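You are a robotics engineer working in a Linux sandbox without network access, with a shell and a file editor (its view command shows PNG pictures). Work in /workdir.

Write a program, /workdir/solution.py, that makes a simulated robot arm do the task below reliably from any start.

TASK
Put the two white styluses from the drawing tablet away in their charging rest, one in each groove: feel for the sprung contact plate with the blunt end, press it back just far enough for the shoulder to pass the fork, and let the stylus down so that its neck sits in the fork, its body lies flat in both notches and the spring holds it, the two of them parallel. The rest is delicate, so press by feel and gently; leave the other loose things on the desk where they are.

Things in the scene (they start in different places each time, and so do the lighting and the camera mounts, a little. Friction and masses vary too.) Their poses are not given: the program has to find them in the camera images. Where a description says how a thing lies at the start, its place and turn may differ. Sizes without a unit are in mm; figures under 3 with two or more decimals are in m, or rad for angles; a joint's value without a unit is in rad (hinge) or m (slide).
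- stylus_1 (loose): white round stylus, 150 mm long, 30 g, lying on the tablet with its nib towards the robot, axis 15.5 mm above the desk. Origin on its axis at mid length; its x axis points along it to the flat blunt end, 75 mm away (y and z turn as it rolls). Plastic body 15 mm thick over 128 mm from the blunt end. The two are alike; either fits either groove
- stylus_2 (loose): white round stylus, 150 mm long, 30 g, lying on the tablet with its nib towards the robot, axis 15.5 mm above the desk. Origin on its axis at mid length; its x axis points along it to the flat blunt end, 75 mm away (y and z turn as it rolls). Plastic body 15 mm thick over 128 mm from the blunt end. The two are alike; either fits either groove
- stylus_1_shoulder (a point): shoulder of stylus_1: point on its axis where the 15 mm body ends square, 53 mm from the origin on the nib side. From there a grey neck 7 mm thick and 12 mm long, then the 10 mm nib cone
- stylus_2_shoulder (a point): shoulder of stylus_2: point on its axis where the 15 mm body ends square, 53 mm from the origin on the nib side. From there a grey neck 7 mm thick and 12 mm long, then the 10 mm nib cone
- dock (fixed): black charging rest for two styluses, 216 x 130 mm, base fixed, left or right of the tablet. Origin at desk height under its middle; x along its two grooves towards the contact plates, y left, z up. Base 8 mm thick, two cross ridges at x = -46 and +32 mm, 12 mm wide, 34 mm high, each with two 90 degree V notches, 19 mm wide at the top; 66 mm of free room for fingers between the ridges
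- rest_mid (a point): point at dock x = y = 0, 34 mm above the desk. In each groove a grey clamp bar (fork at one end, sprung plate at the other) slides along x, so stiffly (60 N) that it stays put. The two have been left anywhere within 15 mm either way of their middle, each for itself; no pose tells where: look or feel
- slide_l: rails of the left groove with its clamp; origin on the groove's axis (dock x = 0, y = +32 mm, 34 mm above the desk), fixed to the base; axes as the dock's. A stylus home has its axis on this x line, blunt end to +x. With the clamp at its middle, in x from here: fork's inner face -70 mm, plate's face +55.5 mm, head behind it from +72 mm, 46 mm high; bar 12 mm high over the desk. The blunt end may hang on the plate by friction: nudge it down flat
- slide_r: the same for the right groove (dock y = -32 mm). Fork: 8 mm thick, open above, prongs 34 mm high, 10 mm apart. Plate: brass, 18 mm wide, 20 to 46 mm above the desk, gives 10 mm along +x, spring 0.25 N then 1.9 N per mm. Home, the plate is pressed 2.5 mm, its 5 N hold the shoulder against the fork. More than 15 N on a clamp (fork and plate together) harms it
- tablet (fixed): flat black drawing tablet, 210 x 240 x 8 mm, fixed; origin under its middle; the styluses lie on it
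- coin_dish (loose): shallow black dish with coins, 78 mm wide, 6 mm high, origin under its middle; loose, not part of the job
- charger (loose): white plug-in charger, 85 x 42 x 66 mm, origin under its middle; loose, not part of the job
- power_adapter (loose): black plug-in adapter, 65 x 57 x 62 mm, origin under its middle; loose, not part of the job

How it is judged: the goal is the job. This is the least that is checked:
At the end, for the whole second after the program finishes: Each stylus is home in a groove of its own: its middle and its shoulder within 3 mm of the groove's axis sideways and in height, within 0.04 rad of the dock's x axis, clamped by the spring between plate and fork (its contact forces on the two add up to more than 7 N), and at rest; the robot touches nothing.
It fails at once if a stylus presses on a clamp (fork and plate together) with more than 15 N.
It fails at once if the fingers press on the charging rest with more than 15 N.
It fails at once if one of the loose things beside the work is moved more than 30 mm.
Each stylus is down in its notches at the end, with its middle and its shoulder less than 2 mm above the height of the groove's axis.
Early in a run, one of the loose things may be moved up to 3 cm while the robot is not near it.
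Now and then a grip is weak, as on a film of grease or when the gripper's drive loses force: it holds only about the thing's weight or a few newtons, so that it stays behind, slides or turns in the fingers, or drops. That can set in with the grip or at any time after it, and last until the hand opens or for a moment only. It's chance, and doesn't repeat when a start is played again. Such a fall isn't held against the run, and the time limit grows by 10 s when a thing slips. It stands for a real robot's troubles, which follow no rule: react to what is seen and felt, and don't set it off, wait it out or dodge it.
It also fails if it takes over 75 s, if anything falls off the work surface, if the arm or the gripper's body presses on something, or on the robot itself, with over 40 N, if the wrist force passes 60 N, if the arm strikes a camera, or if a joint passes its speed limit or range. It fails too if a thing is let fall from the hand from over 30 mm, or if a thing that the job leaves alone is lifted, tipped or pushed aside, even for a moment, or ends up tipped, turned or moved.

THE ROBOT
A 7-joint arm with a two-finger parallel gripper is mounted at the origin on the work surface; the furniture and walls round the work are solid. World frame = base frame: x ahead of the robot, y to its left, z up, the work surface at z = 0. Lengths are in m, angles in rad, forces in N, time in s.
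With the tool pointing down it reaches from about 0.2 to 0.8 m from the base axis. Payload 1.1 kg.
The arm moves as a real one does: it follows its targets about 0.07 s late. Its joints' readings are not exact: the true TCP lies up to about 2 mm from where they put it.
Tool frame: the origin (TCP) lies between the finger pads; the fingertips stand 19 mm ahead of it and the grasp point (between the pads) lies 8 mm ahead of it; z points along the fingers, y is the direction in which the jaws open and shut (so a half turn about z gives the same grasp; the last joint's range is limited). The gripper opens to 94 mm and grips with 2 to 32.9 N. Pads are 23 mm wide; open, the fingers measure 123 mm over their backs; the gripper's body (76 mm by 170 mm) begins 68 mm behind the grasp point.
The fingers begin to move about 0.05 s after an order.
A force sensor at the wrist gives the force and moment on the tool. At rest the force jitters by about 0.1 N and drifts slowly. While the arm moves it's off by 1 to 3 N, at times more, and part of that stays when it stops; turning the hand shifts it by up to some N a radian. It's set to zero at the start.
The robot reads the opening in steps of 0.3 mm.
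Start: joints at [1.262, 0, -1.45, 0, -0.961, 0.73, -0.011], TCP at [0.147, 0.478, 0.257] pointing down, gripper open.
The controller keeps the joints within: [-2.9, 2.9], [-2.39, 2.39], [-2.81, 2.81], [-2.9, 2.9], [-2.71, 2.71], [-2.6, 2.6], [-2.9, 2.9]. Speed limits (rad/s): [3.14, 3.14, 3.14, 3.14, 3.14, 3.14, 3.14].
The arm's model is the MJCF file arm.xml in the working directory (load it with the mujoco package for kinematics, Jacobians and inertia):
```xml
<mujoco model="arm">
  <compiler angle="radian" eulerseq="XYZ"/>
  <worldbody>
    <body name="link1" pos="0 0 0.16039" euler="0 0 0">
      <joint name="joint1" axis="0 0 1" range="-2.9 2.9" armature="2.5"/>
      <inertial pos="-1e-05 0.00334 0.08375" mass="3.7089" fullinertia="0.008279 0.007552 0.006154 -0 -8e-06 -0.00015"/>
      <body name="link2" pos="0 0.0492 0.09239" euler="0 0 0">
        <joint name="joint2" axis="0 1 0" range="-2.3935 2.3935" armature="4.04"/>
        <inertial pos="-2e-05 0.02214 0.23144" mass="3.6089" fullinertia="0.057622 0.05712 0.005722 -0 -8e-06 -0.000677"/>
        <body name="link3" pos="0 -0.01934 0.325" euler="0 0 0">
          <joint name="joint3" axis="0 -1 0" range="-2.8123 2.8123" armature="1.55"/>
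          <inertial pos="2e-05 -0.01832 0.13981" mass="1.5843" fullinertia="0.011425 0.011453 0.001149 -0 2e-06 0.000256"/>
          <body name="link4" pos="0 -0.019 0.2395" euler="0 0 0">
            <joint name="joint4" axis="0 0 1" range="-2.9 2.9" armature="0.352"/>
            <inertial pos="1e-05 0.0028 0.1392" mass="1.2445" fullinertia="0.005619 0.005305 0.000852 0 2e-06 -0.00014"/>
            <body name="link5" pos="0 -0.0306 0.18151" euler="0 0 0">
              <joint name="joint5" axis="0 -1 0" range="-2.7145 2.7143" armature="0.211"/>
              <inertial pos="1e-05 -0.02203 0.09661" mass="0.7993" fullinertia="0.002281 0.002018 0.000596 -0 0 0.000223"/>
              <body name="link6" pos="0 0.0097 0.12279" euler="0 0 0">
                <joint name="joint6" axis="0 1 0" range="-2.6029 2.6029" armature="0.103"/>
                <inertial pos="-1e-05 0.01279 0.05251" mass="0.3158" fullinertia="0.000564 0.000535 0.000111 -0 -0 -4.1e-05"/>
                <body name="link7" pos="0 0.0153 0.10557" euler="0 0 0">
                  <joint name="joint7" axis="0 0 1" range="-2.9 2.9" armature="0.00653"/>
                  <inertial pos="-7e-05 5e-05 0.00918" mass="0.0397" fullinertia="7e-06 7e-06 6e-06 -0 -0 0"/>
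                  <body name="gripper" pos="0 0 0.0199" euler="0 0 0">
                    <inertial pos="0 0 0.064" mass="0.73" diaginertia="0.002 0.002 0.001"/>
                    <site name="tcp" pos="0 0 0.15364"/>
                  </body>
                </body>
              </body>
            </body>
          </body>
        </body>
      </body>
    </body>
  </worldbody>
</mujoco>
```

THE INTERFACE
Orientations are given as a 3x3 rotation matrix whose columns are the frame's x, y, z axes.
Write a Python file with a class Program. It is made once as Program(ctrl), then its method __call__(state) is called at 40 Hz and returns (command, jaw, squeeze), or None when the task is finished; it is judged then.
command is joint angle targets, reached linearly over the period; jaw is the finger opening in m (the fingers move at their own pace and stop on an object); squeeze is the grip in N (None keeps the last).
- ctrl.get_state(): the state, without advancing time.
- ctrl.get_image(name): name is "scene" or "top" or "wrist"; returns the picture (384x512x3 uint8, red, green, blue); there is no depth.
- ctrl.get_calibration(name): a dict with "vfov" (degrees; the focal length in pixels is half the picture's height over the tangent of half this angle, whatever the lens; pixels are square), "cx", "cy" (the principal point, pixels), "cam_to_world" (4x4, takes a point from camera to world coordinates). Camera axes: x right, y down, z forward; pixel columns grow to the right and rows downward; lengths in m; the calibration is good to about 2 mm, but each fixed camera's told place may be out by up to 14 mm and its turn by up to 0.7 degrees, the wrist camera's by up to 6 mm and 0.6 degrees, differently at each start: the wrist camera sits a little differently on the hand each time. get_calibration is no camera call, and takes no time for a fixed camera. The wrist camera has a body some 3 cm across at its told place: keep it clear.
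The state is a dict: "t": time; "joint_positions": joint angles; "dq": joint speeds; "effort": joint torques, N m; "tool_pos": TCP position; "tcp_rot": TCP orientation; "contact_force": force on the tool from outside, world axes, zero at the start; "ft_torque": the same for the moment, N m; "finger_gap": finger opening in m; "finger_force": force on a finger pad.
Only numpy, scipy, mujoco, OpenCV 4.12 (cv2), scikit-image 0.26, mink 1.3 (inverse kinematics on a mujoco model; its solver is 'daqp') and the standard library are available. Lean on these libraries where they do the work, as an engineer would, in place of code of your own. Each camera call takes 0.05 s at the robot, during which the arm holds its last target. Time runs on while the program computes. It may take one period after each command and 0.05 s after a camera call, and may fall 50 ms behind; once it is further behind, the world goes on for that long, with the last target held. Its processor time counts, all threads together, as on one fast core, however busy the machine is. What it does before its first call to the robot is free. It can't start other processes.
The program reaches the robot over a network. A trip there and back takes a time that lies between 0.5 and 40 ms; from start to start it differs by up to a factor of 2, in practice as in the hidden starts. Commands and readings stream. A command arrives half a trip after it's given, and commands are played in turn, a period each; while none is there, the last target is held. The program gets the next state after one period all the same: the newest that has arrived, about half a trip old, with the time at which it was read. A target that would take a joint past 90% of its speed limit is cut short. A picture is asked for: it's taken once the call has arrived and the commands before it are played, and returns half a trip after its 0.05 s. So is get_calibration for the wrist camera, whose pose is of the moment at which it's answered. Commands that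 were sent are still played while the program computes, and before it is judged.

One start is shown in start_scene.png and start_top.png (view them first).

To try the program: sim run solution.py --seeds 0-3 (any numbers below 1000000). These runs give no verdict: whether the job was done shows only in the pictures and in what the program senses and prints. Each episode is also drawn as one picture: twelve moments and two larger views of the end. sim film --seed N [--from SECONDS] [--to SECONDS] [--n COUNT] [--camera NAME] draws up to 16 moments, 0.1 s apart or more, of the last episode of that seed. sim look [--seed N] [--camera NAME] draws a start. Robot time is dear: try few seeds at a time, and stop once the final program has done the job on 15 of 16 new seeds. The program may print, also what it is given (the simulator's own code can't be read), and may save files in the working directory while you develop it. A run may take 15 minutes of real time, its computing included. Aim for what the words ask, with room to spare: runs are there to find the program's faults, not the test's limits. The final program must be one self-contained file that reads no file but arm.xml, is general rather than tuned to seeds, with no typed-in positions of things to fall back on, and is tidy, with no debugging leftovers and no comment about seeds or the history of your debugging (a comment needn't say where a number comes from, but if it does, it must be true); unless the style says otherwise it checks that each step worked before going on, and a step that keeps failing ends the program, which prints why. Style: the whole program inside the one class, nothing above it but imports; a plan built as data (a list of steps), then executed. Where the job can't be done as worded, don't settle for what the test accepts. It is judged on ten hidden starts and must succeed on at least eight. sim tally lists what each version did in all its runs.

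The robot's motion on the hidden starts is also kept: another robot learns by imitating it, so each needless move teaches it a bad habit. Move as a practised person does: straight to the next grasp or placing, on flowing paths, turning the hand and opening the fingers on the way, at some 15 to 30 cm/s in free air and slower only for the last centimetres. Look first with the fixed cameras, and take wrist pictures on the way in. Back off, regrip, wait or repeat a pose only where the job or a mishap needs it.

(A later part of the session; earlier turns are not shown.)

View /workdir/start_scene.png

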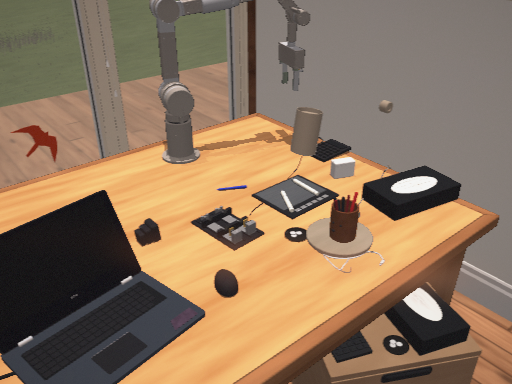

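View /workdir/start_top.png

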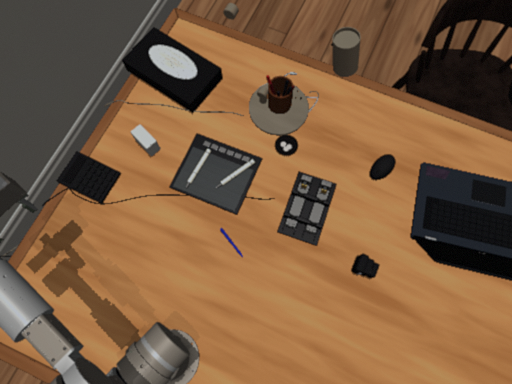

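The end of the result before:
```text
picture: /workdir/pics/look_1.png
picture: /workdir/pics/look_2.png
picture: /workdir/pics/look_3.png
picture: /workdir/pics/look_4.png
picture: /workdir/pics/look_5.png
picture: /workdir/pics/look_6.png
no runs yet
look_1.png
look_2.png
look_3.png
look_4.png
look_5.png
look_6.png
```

```bash
cd /workdir; python -c "
import cv2,numpy as np
I=[cv2.imread(f'pics/look_{i}.png') for i in range(1,7)]
print([i.shape for i in I])
I=[cv2.resize(i,(768,576),interpolation=cv2.INTER_CUBIC) for i in I]
cv2.imwrite('m.png',np.vstack([np.hstack(I[0:2]),np.hstack(I[2:4]),np.hstack(I[4:6])]))"
```

View /workdir/m.png

```text
[(384, 512, 3), (384, 512, 3), (384, 512, 3), (384, 512, 3), (384, 512, 3), (384, 512, 3)]
```

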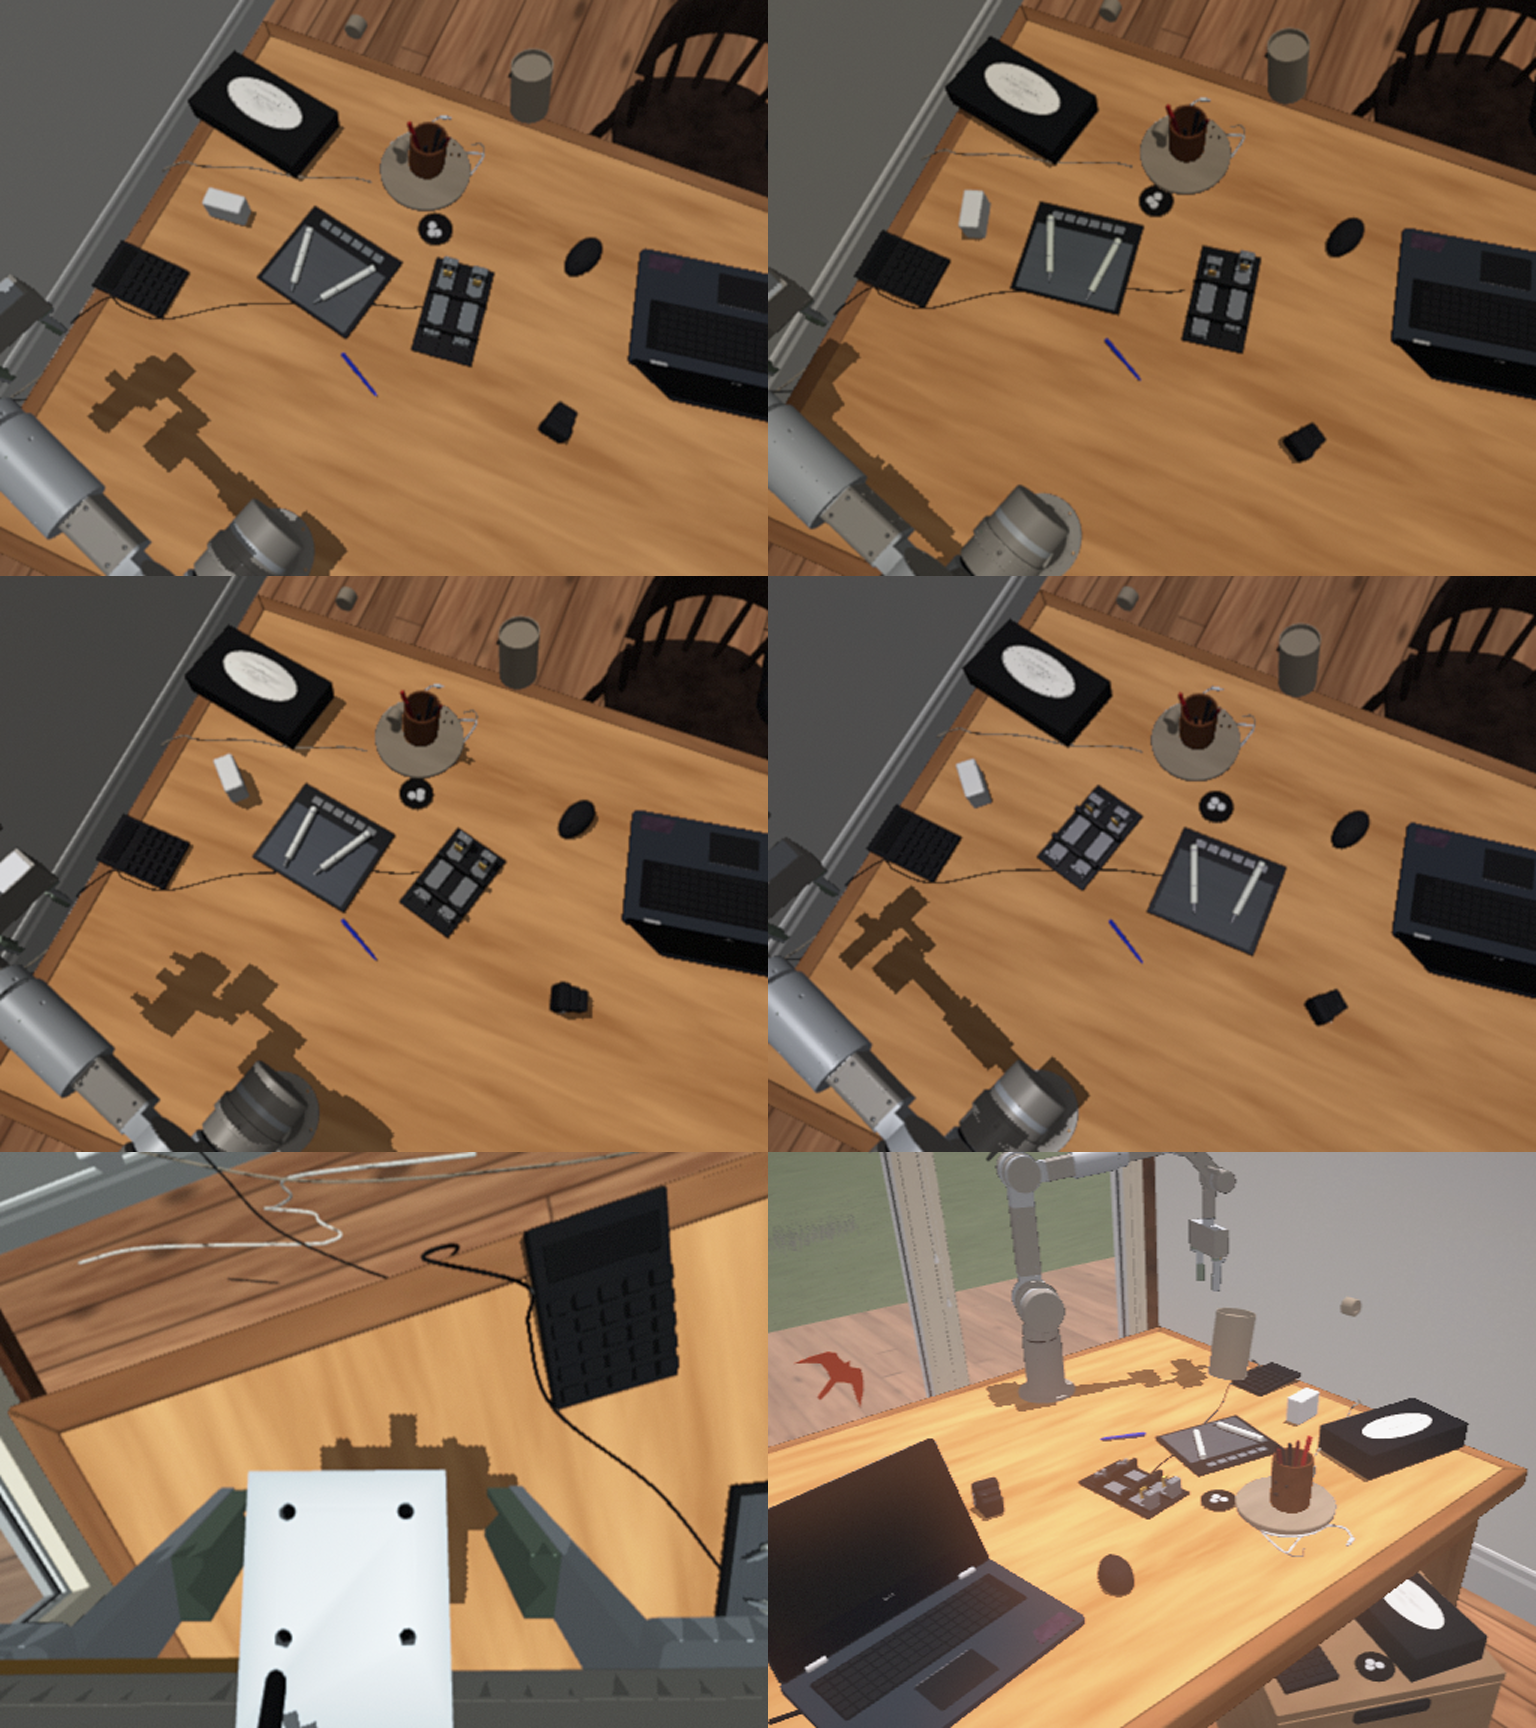

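```bash
cd /workdir; mkdir -p dev data; cat > dev/probe0.py <<'E'
import numpy as np, pickle, time, os
class Program:
    def __init__(s, ctrl):
        d={}
        for n in ('top','scene','wrist'):
            d[n]=(ctrl.get_image(n),ctrl.get_calibration(n))
        d['state']=ctrl.get_state()
        k=len(os.listdir('/workdir/data'))
        pickle.dump(d,open(f'/workdir/data/p0_{time.time():.3f}.pkl','wb'))
        np.set_printoptions(precision=4,suppress=True)
        for n in ('top','scene','wrist'): print(n,d[n][1])
        print(d['state'])
        T=np.eye(4);T[:3,:3]=d['state']['tcp_rot'];T[:3,3]=d['state']['tool_pos']
        print(np.linalg.inv(T)@d['wrist'][1]['cam_to_world'])
    def __call__(s,st): return None
E
sim run dev/probe0.py --seeds 0-1; ls data
```

```text
seed 0: ran (1.46 s)
  peaks (forces smoothed over 0.04 s; joint_speed as a share of its limit): {'wrist_N': 0.01, 'joint_speed': 0.0}
  printed:
    top {'vfov': 48.444985429586, 'cx': 261.50803665025603, 'cy': 190.53028173138478, 'cam_to_world': array([[ 0.3933, -0.8696,  0.2986,  0.1734],
           [-0.9194, -0.3719,  0.1278, -0.1724],
           [-0.0001, -0.3248, -0.9458,  1.2989],
           [ 0.    ,  0.    ,  0.    ,  1.    ]])}
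    scene {'vfov': 43.15297930899699, 'cx': 258.90243243743254, 'cy': 196.50799102790205, 'cam_to_world': array([[ 0.6357,  0.3527, -0.6867,  1.6648],
           [ 0.7717, -0.3136,  0.5533, -0.9383],
           [-0.0202, -0.8816, -0.4715,  0.8524],
           [ 0.    ,  0.    ,  0.    ,  1.    ]])}
    wrist {'vfov': 71.75297435358421, 'cx': 257.648809510954, 'cy': 187.86018616921524, 'cam_to_world': array([[ 0.9556, -0.2842, -0.0779,  0.1752],
           [-0.2946, -0.9221, -0.2508,  0.5431],
           [-0.0005,  0.2626, -0.9649,  0.3896],
           [ 0.    ,  0.    ,  0.    ,  1.    ]])}
    {'t': 0.1583, 'joint_positions': array([ 1.2615,  0.001 , -1.4515,  0.0001, -0.9613,  0.7296, -0.0105]), 'dq': array([-0.0008, -0.0004, -0.0006,  0.0004, -0.0018, -0.0001,  0.0005]), 'effort': array([ -0.0184, -15.6555,  15.8147,  -0.4677,   1.3377,   0.0008,
             0.0259]), 'tool_pos': array([0.147 , 0.4775, 0.2567]), 'tcp_rot': array([[-0.2944, -0.9557, -0.0007],
           [-0.9557,  0.2944, -0.0017],
           [ 0.0018,  0.0001, -1.    ]]), 'contact_force': array([-0.1492,  0.1114, -0.1647]), 'ft_torque': array([0.0065, 0.0018, 0.003 ]), 'finger_force': 0.0, 'finger_gap': 0.093993}
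    [[ 0.0003  0.9654  0.2608 -0.0708]
     [-1.      0.0002  0.0005 -0.0076]
     [ 0.0004 -0.2608  0.9654 -0.1331]
     [ 0.      0.      0.      1.    ]]
seed 1: ran (1.45 s)
  peaks (forces smoothed over 0.04 s; joint_speed as a share of its limit): {'wrist_N': 0.01, 'joint_speed': 0.0}
  printed:
    top {'vfov': 48.444985429586, 'cx': 261.50803665025603, 'cy': 190.53028173138478, 'cam_to_world': array([[ 0.3845, -0.8811,  0.2752,  0.1633],
           [-0.923 , -0.362 ,  0.1303, -0.18  ],
           [-0.0152, -0.3042, -0.9525,  1.2881],
           [ 0.    ,  0.    ,  0.    ,  1.    ]])}
    scene {'vfov': 43.15297930899699, 'cx': 258.90243243743254, 'cy': 196.50799102790205, 'cam_to_world': array([[ 0.6322,  0.3814, -0.6744,  1.6844],
           [ 0.7748, -0.3056,  0.5535, -0.9176],
           [ 0.005 , -0.8724, -0.4887,  0.8474],
           [ 0.    ,  0.    ,  0.    ,  1.    ]])}
    wrist {'vfov': 71.75297435358421, 'cx': 257.648809510954, 'cy': 187.86018616921524, 'cam_to_world': array([[ 0.9556, -0.2842, -0.0779,  0.1752],
           [-0.2946, -0.9221, -0.2508,  0.5431],
           [-0.0005,  0.2626, -0.9649,  0.3896],
           [ 0.    ,  0.    ,  0.    ,  1.    ]])}
    {'t': 0.15, 'joint_positions': array([ 1.2615,  0.001 , -1.4515,  0.0001, -0.9613,  0.7296, -0.0105]), 'dq': array([-0.0006, -0.0007,  0.001 , -0.0005,  0.0007,  0.0011,  0.0001]), 'effort': array([  0.0244, -15.6956,  15.799 ,  -0.4223,   1.3692,   0.011 ,
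             0.0494]), 'tool_pos': array([0.147 , 0.4775, 0.2567]), 'tcp_rot': array([[-0.2944, -0.9557, -0.0006],
           [-0.9557,  0.2944, -0.0017],
           [ 0.0018,  0.0001, -1.    ]]), 'contact_force': array([ 0.0969, -0.0081,  0.0032]), 'ft_torque': array([-0.0046, -0.0008,  0.0014]), 'finger_force': 0.0, 'finger_gap': 0.093993}
    [[ 0.0003  0.9654  0.2608 -0.0708]
     [-1.      0.0002  0.0005 -0.0076]
     [ 0.0004 -0.2608  0.9654 -0.1331]
     [ 0.      0.      0.      1.    ]]
2 run
p0_1799217006.663.pkl
p0_1799217006.864.pkl
```

```bash
cd /workdir; cat > dev/u.py <<'E'
import numpy as np, pickle, glob, cv2
np.set_printoptions(precision=4,suppress=True,linewidth=150)
def K(c):
    f=192/np.tan(np.radians(c['vfov'])/2); return np.array([[f,0,c['cx']],[0,f,c['cy']],[0,0,1]])
def ray(c,uv):
    T=c['cam_to_world']; return T[:3,3],T[:3,:3]@np.linalg.solve(K(c),[uv[0],uv[1],1])
def onz(c,uv,z):
    o,d=ray(c,uv); return o+d*(z-o[2])/d[2]
def rect(im,c,z,x0,x1,y0,y1,res):
    X,Y=np.meshgrid(np.arange(x1,x0,-res),np.arange(y1,y0,-res),indexing='ij')
    P=np.stack([X,Y,0*X+z],-1); T=c['cam_to_world']
    q=((P-T[:3,3])@T[:3,:3])@K(c).T
    return cv2.remap(im,(q[...,0]/q[...,2]).astype('f4'),(q[...,1]/q[...,2]).astype('f4'),cv2.INTER_CUBIC)
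E
cat > dev/a.py <<'E'
from u import *
R=[];W=[]
for f in sorted(glob.glob('../data/p0*')):
    d=pickle.load(open(f,'rb'))
    R.append(np.hstack([rect(*d[n],0.008,0.2,0.9,-0.45,0.45,0.001) for n in('top','scene')]))
    W.append(cv2.resize(d['wrist'][0],(900,675),interpolation=cv2.INTER_CUBIC))
cv2.imwrite('../m.png',np.vstack(R+[np.hstack(W)])[...,::-1])
E
cd dev; python a.py
```

View /workdir/m.png

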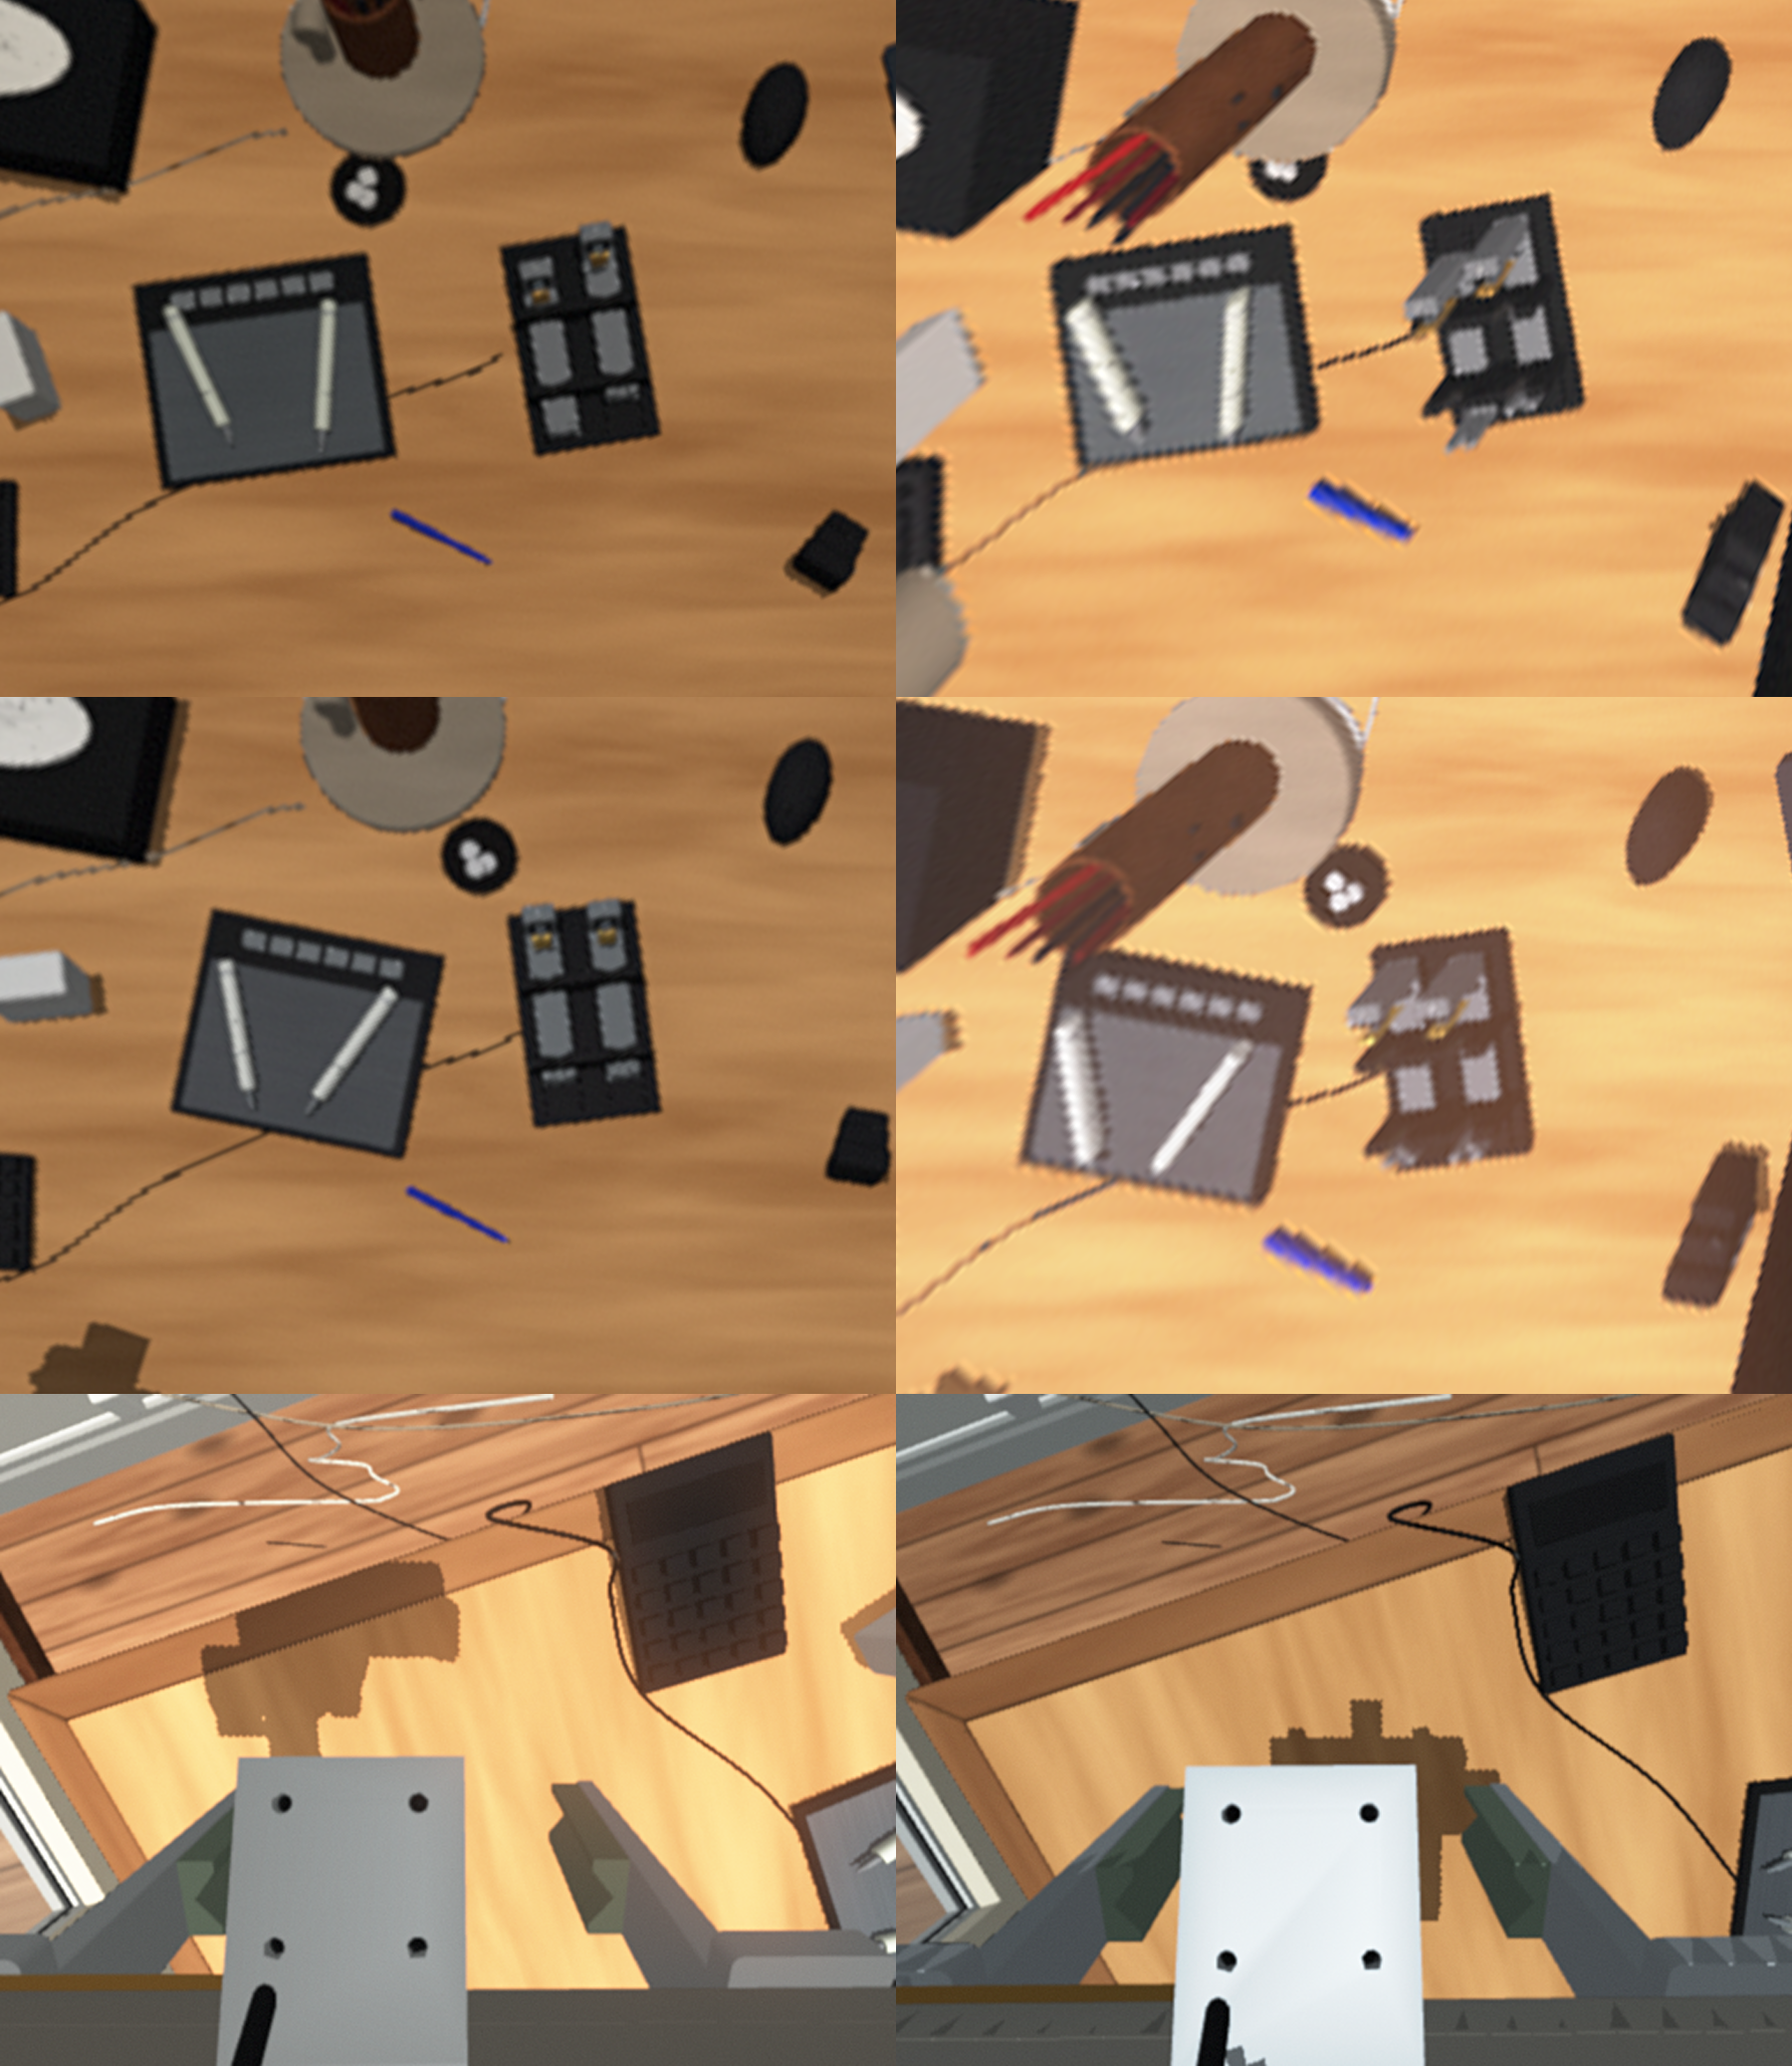

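```bash
cd /workdir; cat > dev/probe1.py <<'E'
import numpy as np, pickle, time, mujoco, mink
from scipy.spatial.transform import Rotation as Rot
class Program:
    def __init__(s, ctrl):
        s.c=ctrl; s.m=mujoco.MjModel.from_xml_path('/workdir/arm.xml'); s.cfg=mink.Configuration(s.m)
        s.task=mink.FrameTask('tcp','site',1.0,0.5,lm_damping=1e-6); s.post=mink.PostureTask(s.m,[1e-4,1e-4,1e-4,2e-2,1e-4,2e-3,1e-4])
        s.st=ctrl.get_state(); s.q=s.st['joint_positions'].copy(); s.post.set_target(np.array([0,0,-1.45,0,-0.96,0.73,0]))
        s.cfg.update(s.q); R=s.st['tcp_rot']; s.p=np.r_[s.st['tool_pos'],np.arctan2(-R[1,0],-R[0,0])]
        s.log=[];s.pics=[];s.jaw=0.094; s.g=s.run()
    def ik(s,p):
        R=Rot.from_euler('z',p[3]).as_matrix()@np.diag([-1,1,-1.])
        s.task.set_target(mink.SE3.from_rotation_and_translation(mink.SO3.from_matrix(R),p[:3]))
        for i in range(3): s.cfg.integrate_inplace(mink.solve_ik(s.cfg,[s.task,s.post],1.0,'daqp',1e-9),1.0)
        return s.cfg.q.copy()
    def move(s,p,T):
        a=s.p.copy();p=np.array(p);n=int(T*40)
        for i in range(1,n+1):
            u=i/n;s.p=a+(p-a)*(10*u**3-15*u**4+6*u**5); yield s.ik(s.p)
    def hold(s,n):
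        for i in range(n): yield s.cfg.q.copy()
    def snap(s):
        t0=s.c.get_state(); im=s.c.get_image('wrist'); t1=s.c.get_state(); c=s.c.get_calibration('wrist');t2=s.c.get_state()
        print(t0['t'],t1['t'],t2['t']); s.pics.append((im,c,t1))
    def run(s):
        s.snap()
        for p,T in [([.54,.15,.20,0],2.2),([.55,.209,.10,.185],1),([.55,.209,.05,.185],.6),([.5,-.137,.22,.1],1.6),([.53,-.137,.14,.1],.8),([.58,-.105,.10,.1],.8),([.58,-.105,.07,.1],.6),([.58,-.137,.16,1.3],1.2),([.58,-.137,.16,-1.2],2)]:
            yield from s.move(p,T); yield from s.hold(12); s.snap()
            if p[2]==.05: s.jaw=.03
        s.jaw=0
        yield from s.move([.55,-.137,.12,.1],1.2);yield from s.hold(12); s.snap()
        yield from s.move([.57,-.137,.12,.1],2);yield from s.hold(20)
        yield from s.move([.57,-.137,.11,.1],1);yield from s.hold(20)
        pickle.dump((s.pics,s.log),open('/workdir/data/p1.pkl','wb'))
    def __call__(s,st):
        s.st=st; q=next(s.g,None)
        if q is None: return None
        s.log.append((st,s.p.copy(),q)); return q,s.jaw,10
E
sim run dev/probe1.py --seeds 0; cat > dev/a.py <<'E'
from u import *
P,L=pickle.load(open('../data/p1.pkl','rb'))
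I=[p[0] for p in P[1:]]; I+= [I[0]*0]*(12-len(I))
cv2.imwrite('../m.png',cv2.resize(np.vstack([np.hstack(I[i:i+3]) for i in range(0,12,3)])[...,::-1],None,fx=1.25,fy=1.25,interpolation=cv2.INTER_CUBIC))
E
cd dev; python a.py; python -c "import matplotlib"
```

View /workdir/m.png

```text
seed 0: ran (20.88 s)
  peaks (forces smoothed over 0.04 s; joint_speed as a share of its limit): {'wrist_N': 0.97, 'joint_speed': 0.75}
  printed:
    0.0 0.05 0.05
    2.55 2.6083 2.6083
    3.9083 3.9583 3.9583
    4.8583 4.9083 4.9083
    6.8083 6.8667 6.8667
    7.9667 8.0167 8.0167
    9.1167 9.1667 9.1667
    10.0667 10.125 10.125
    11.625 11.675 11.675
    13.975 14.025 14.025
    15.525 15.5833 15.5833
seed 0 drawn, picture: /workdir/pics/film_3_0.png
1 run
Traceback (most recent call last):
  File "<string>", line 1, in <module>
    import matplotlib
ModuleNotFoundError: No module named 'matplotlib'
```

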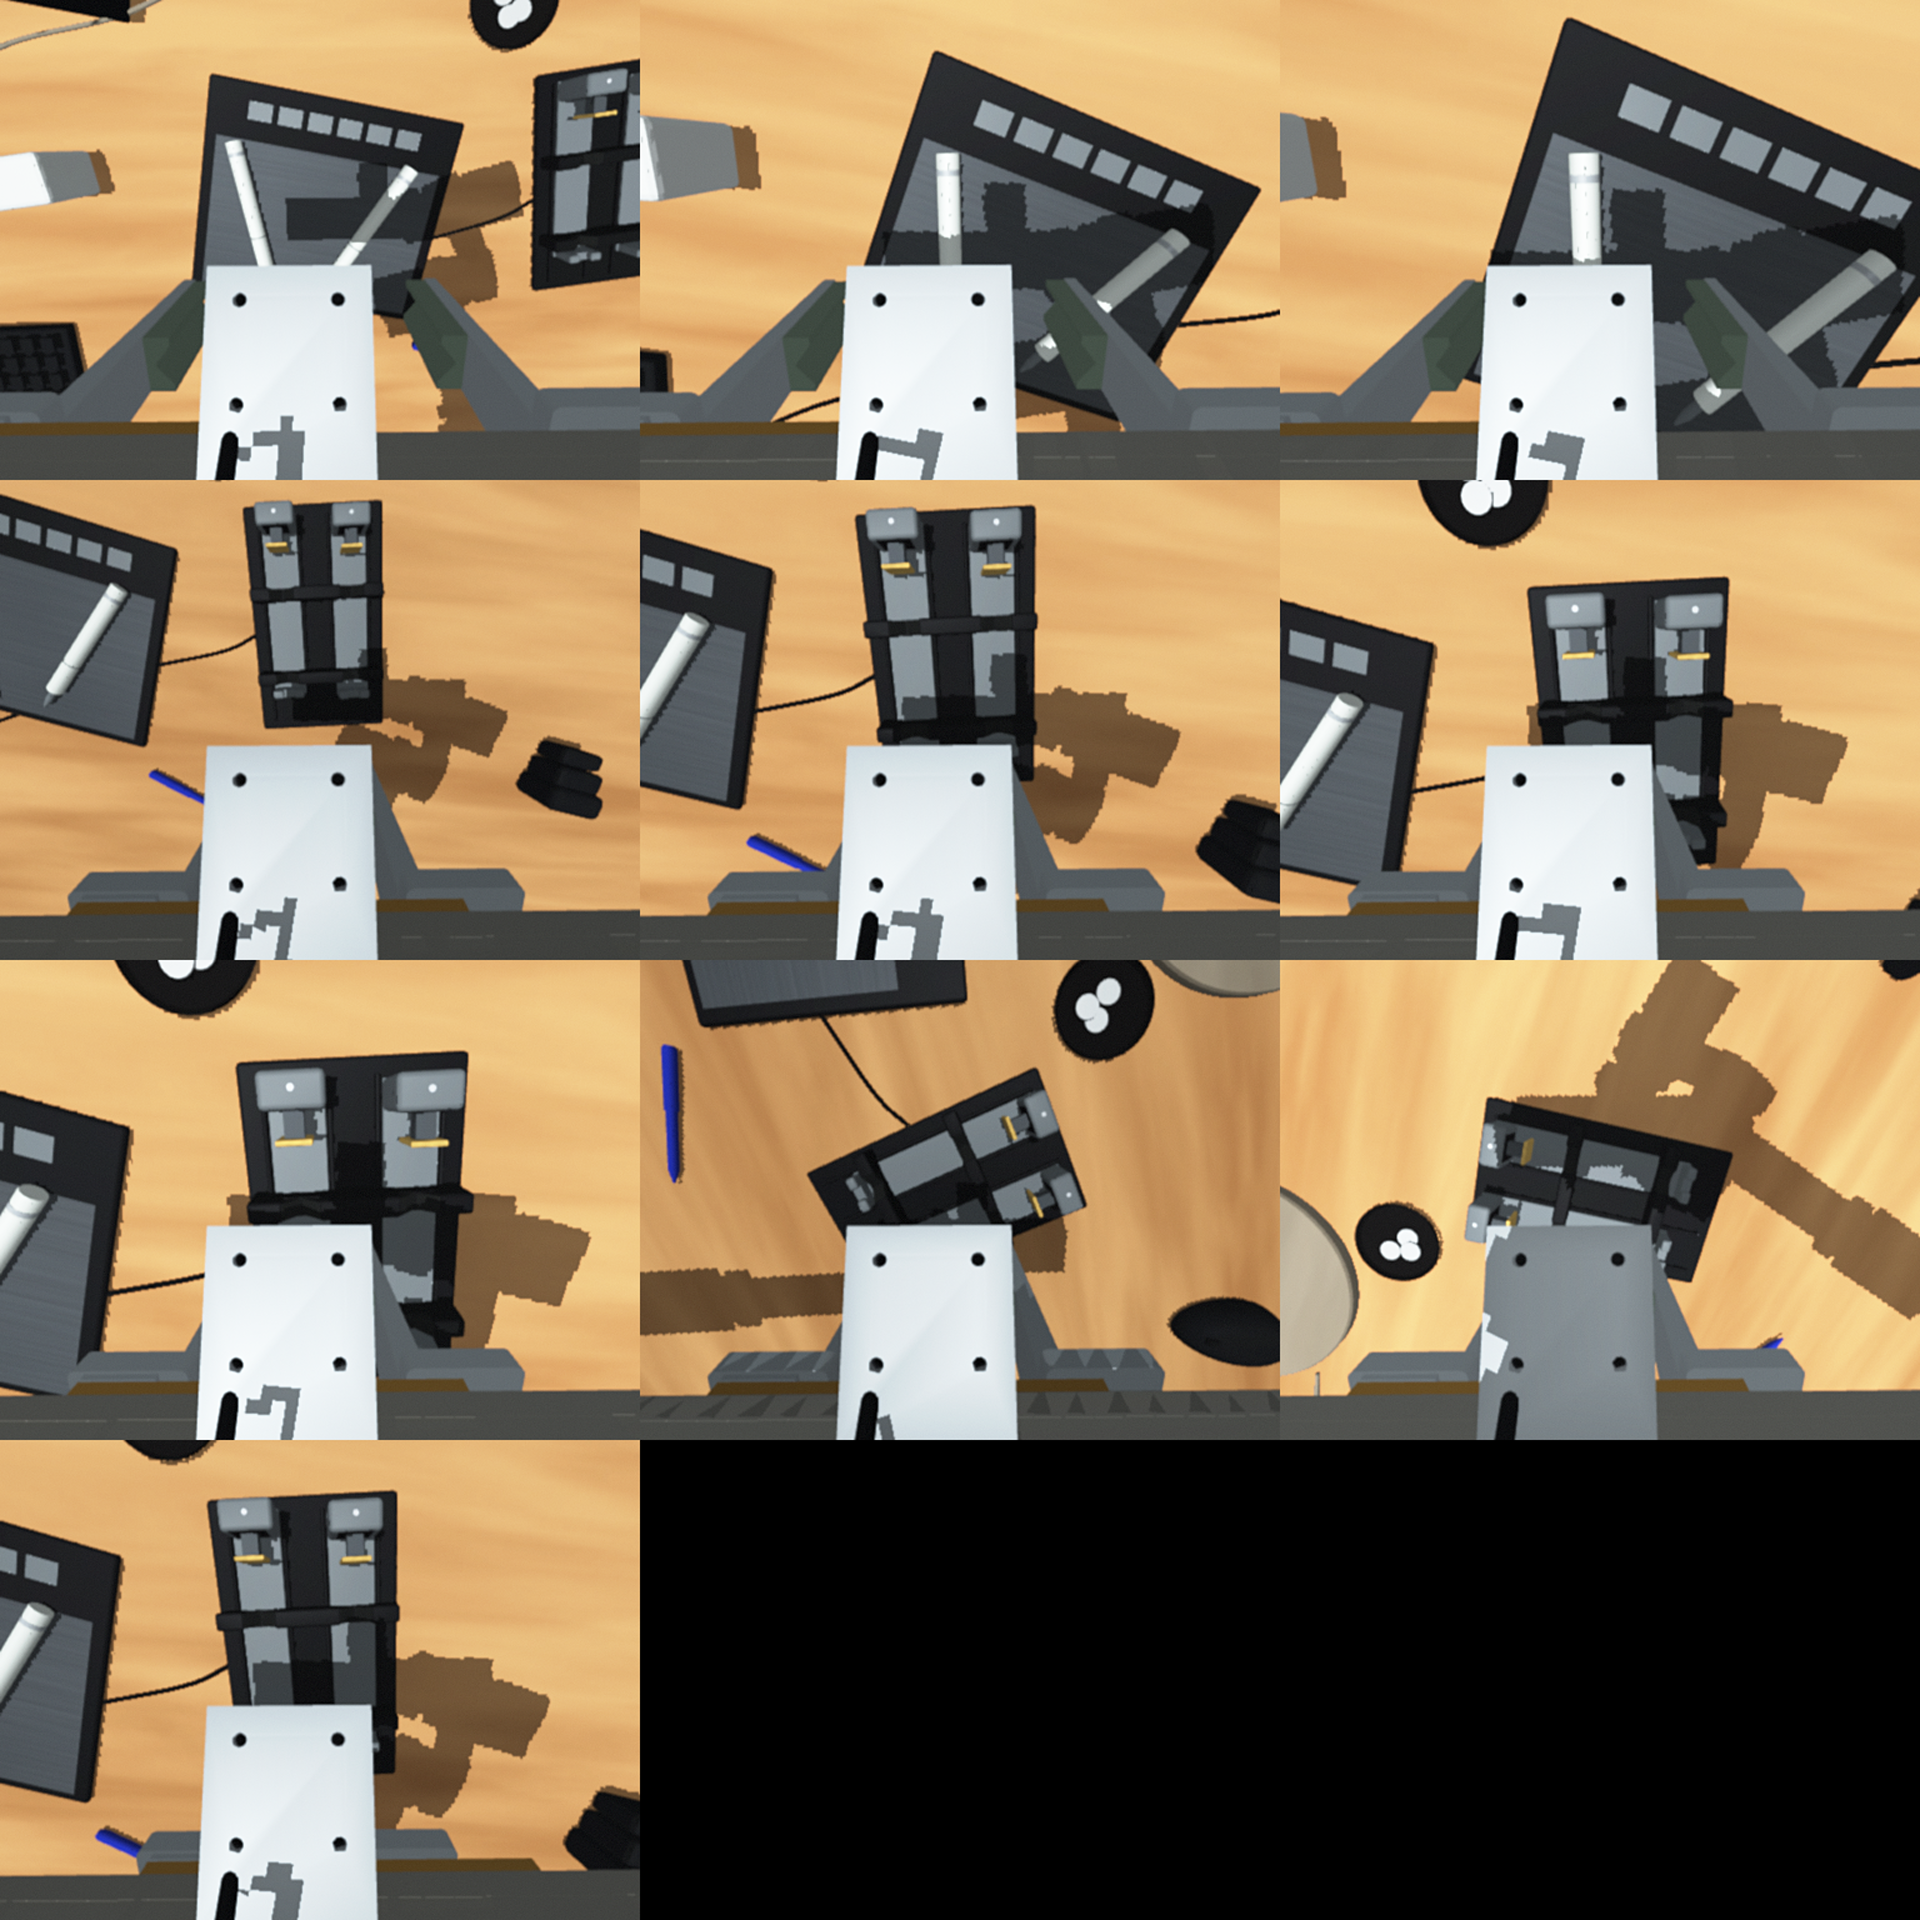

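```bash
cd /workdir/dev; cat >> u.py <<'E'
def plot(t,rows,fn='../m.png',W=1700,H=260):
    out=[]
    for name,Y in rows:
        Y=np.array(Y,float).reshape(len(t),-1); im=np.full((H,W,3),255,'u1'); lo,hi=np.nanmin(Y),np.nanmax(Y); hi+=1e-9
        X=60+(np.array(t)-t[0])/(t[-1]-t[0])*(W-70)
        st=10**np.floor(np.log10((hi-lo)/2.5)); st*= 2 if (hi-lo)/st>12 else 1
        for v in np.arange(np.ceil(lo/st)*st,hi,st):
            y=int(H-20-(v-lo)/(hi-lo)*(H-35)); cv2.line(im,(60,y),(W,y),(225,)*3); cv2.putText(im,f'{v:.4g}' if abs(v)>1e-9 else '0',(2,y+4),0,.4,(0,0,0))
        dt=1 if t[-1]-t[0]>8 else .25
        for v in np.arange(np.ceil(t[0]),t[-1],dt):
            x=int(60+(v-t[0])/(t[-1]-t[0])*(W-70)); cv2.line(im,(x,0),(x,H-15),(225,)*3); cv2.putText(im,f'{v:g}',(x-6,H-3),0,.4,(0,0,0))
        for y,c in zip(Y.T,[(0,0,220),(0,160,0),(220,0,0),(0,0,0),(200,0,200),(0,160,200),(150,150,0)]):
            cv2.polylines(im,[np.c_[X,H-20-(y-lo)/(hi-lo)*(H-35)].astype('i4')],False,c,1,cv2.LINE_AA)
        cv2.putText(im,name,(70,14),0,.55,(0,0,0)); out.append(im)
    cv2.imwrite(fn,np.vstack(out))
E
cat > a.py <<'E'
from u import *
P,L=pickle.load(open('../data/p1.pkl','rb'))
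t=[l[0]['t'] for l in L]; g=lambda k:np.array([l[0][k] for l in L]); p=np.array([l[1] for l in L])
plot(t,[('cmd',p[:,:3]),('F',g('contact_force')),('M',g('ft_torque')),('err mm clip',np.clip(1e3*(g('tool_pos')-p[:,:3]),-2,2)),('gap',g('finger_gap')),('q',g('joint_positions'))])
cv2.imwrite('../m2.png',np.hstack([cv2.resize(((P[7][0][50:250,170:400,::-1]/255.)**.6*255).astype('u1'),None,fx=4,fy=4,interpolation=cv2.INTER_CUBIC),cv2.resize(((P[4][0][10:210,150:380,::-1]/255.)**.6*255).astype('u1'),None,fx=4,fy=4,interpolation=cv2.INTER_CUBIC)]))
E
python a.py
```

View /workdir/m.png

View /workdir/m2.png

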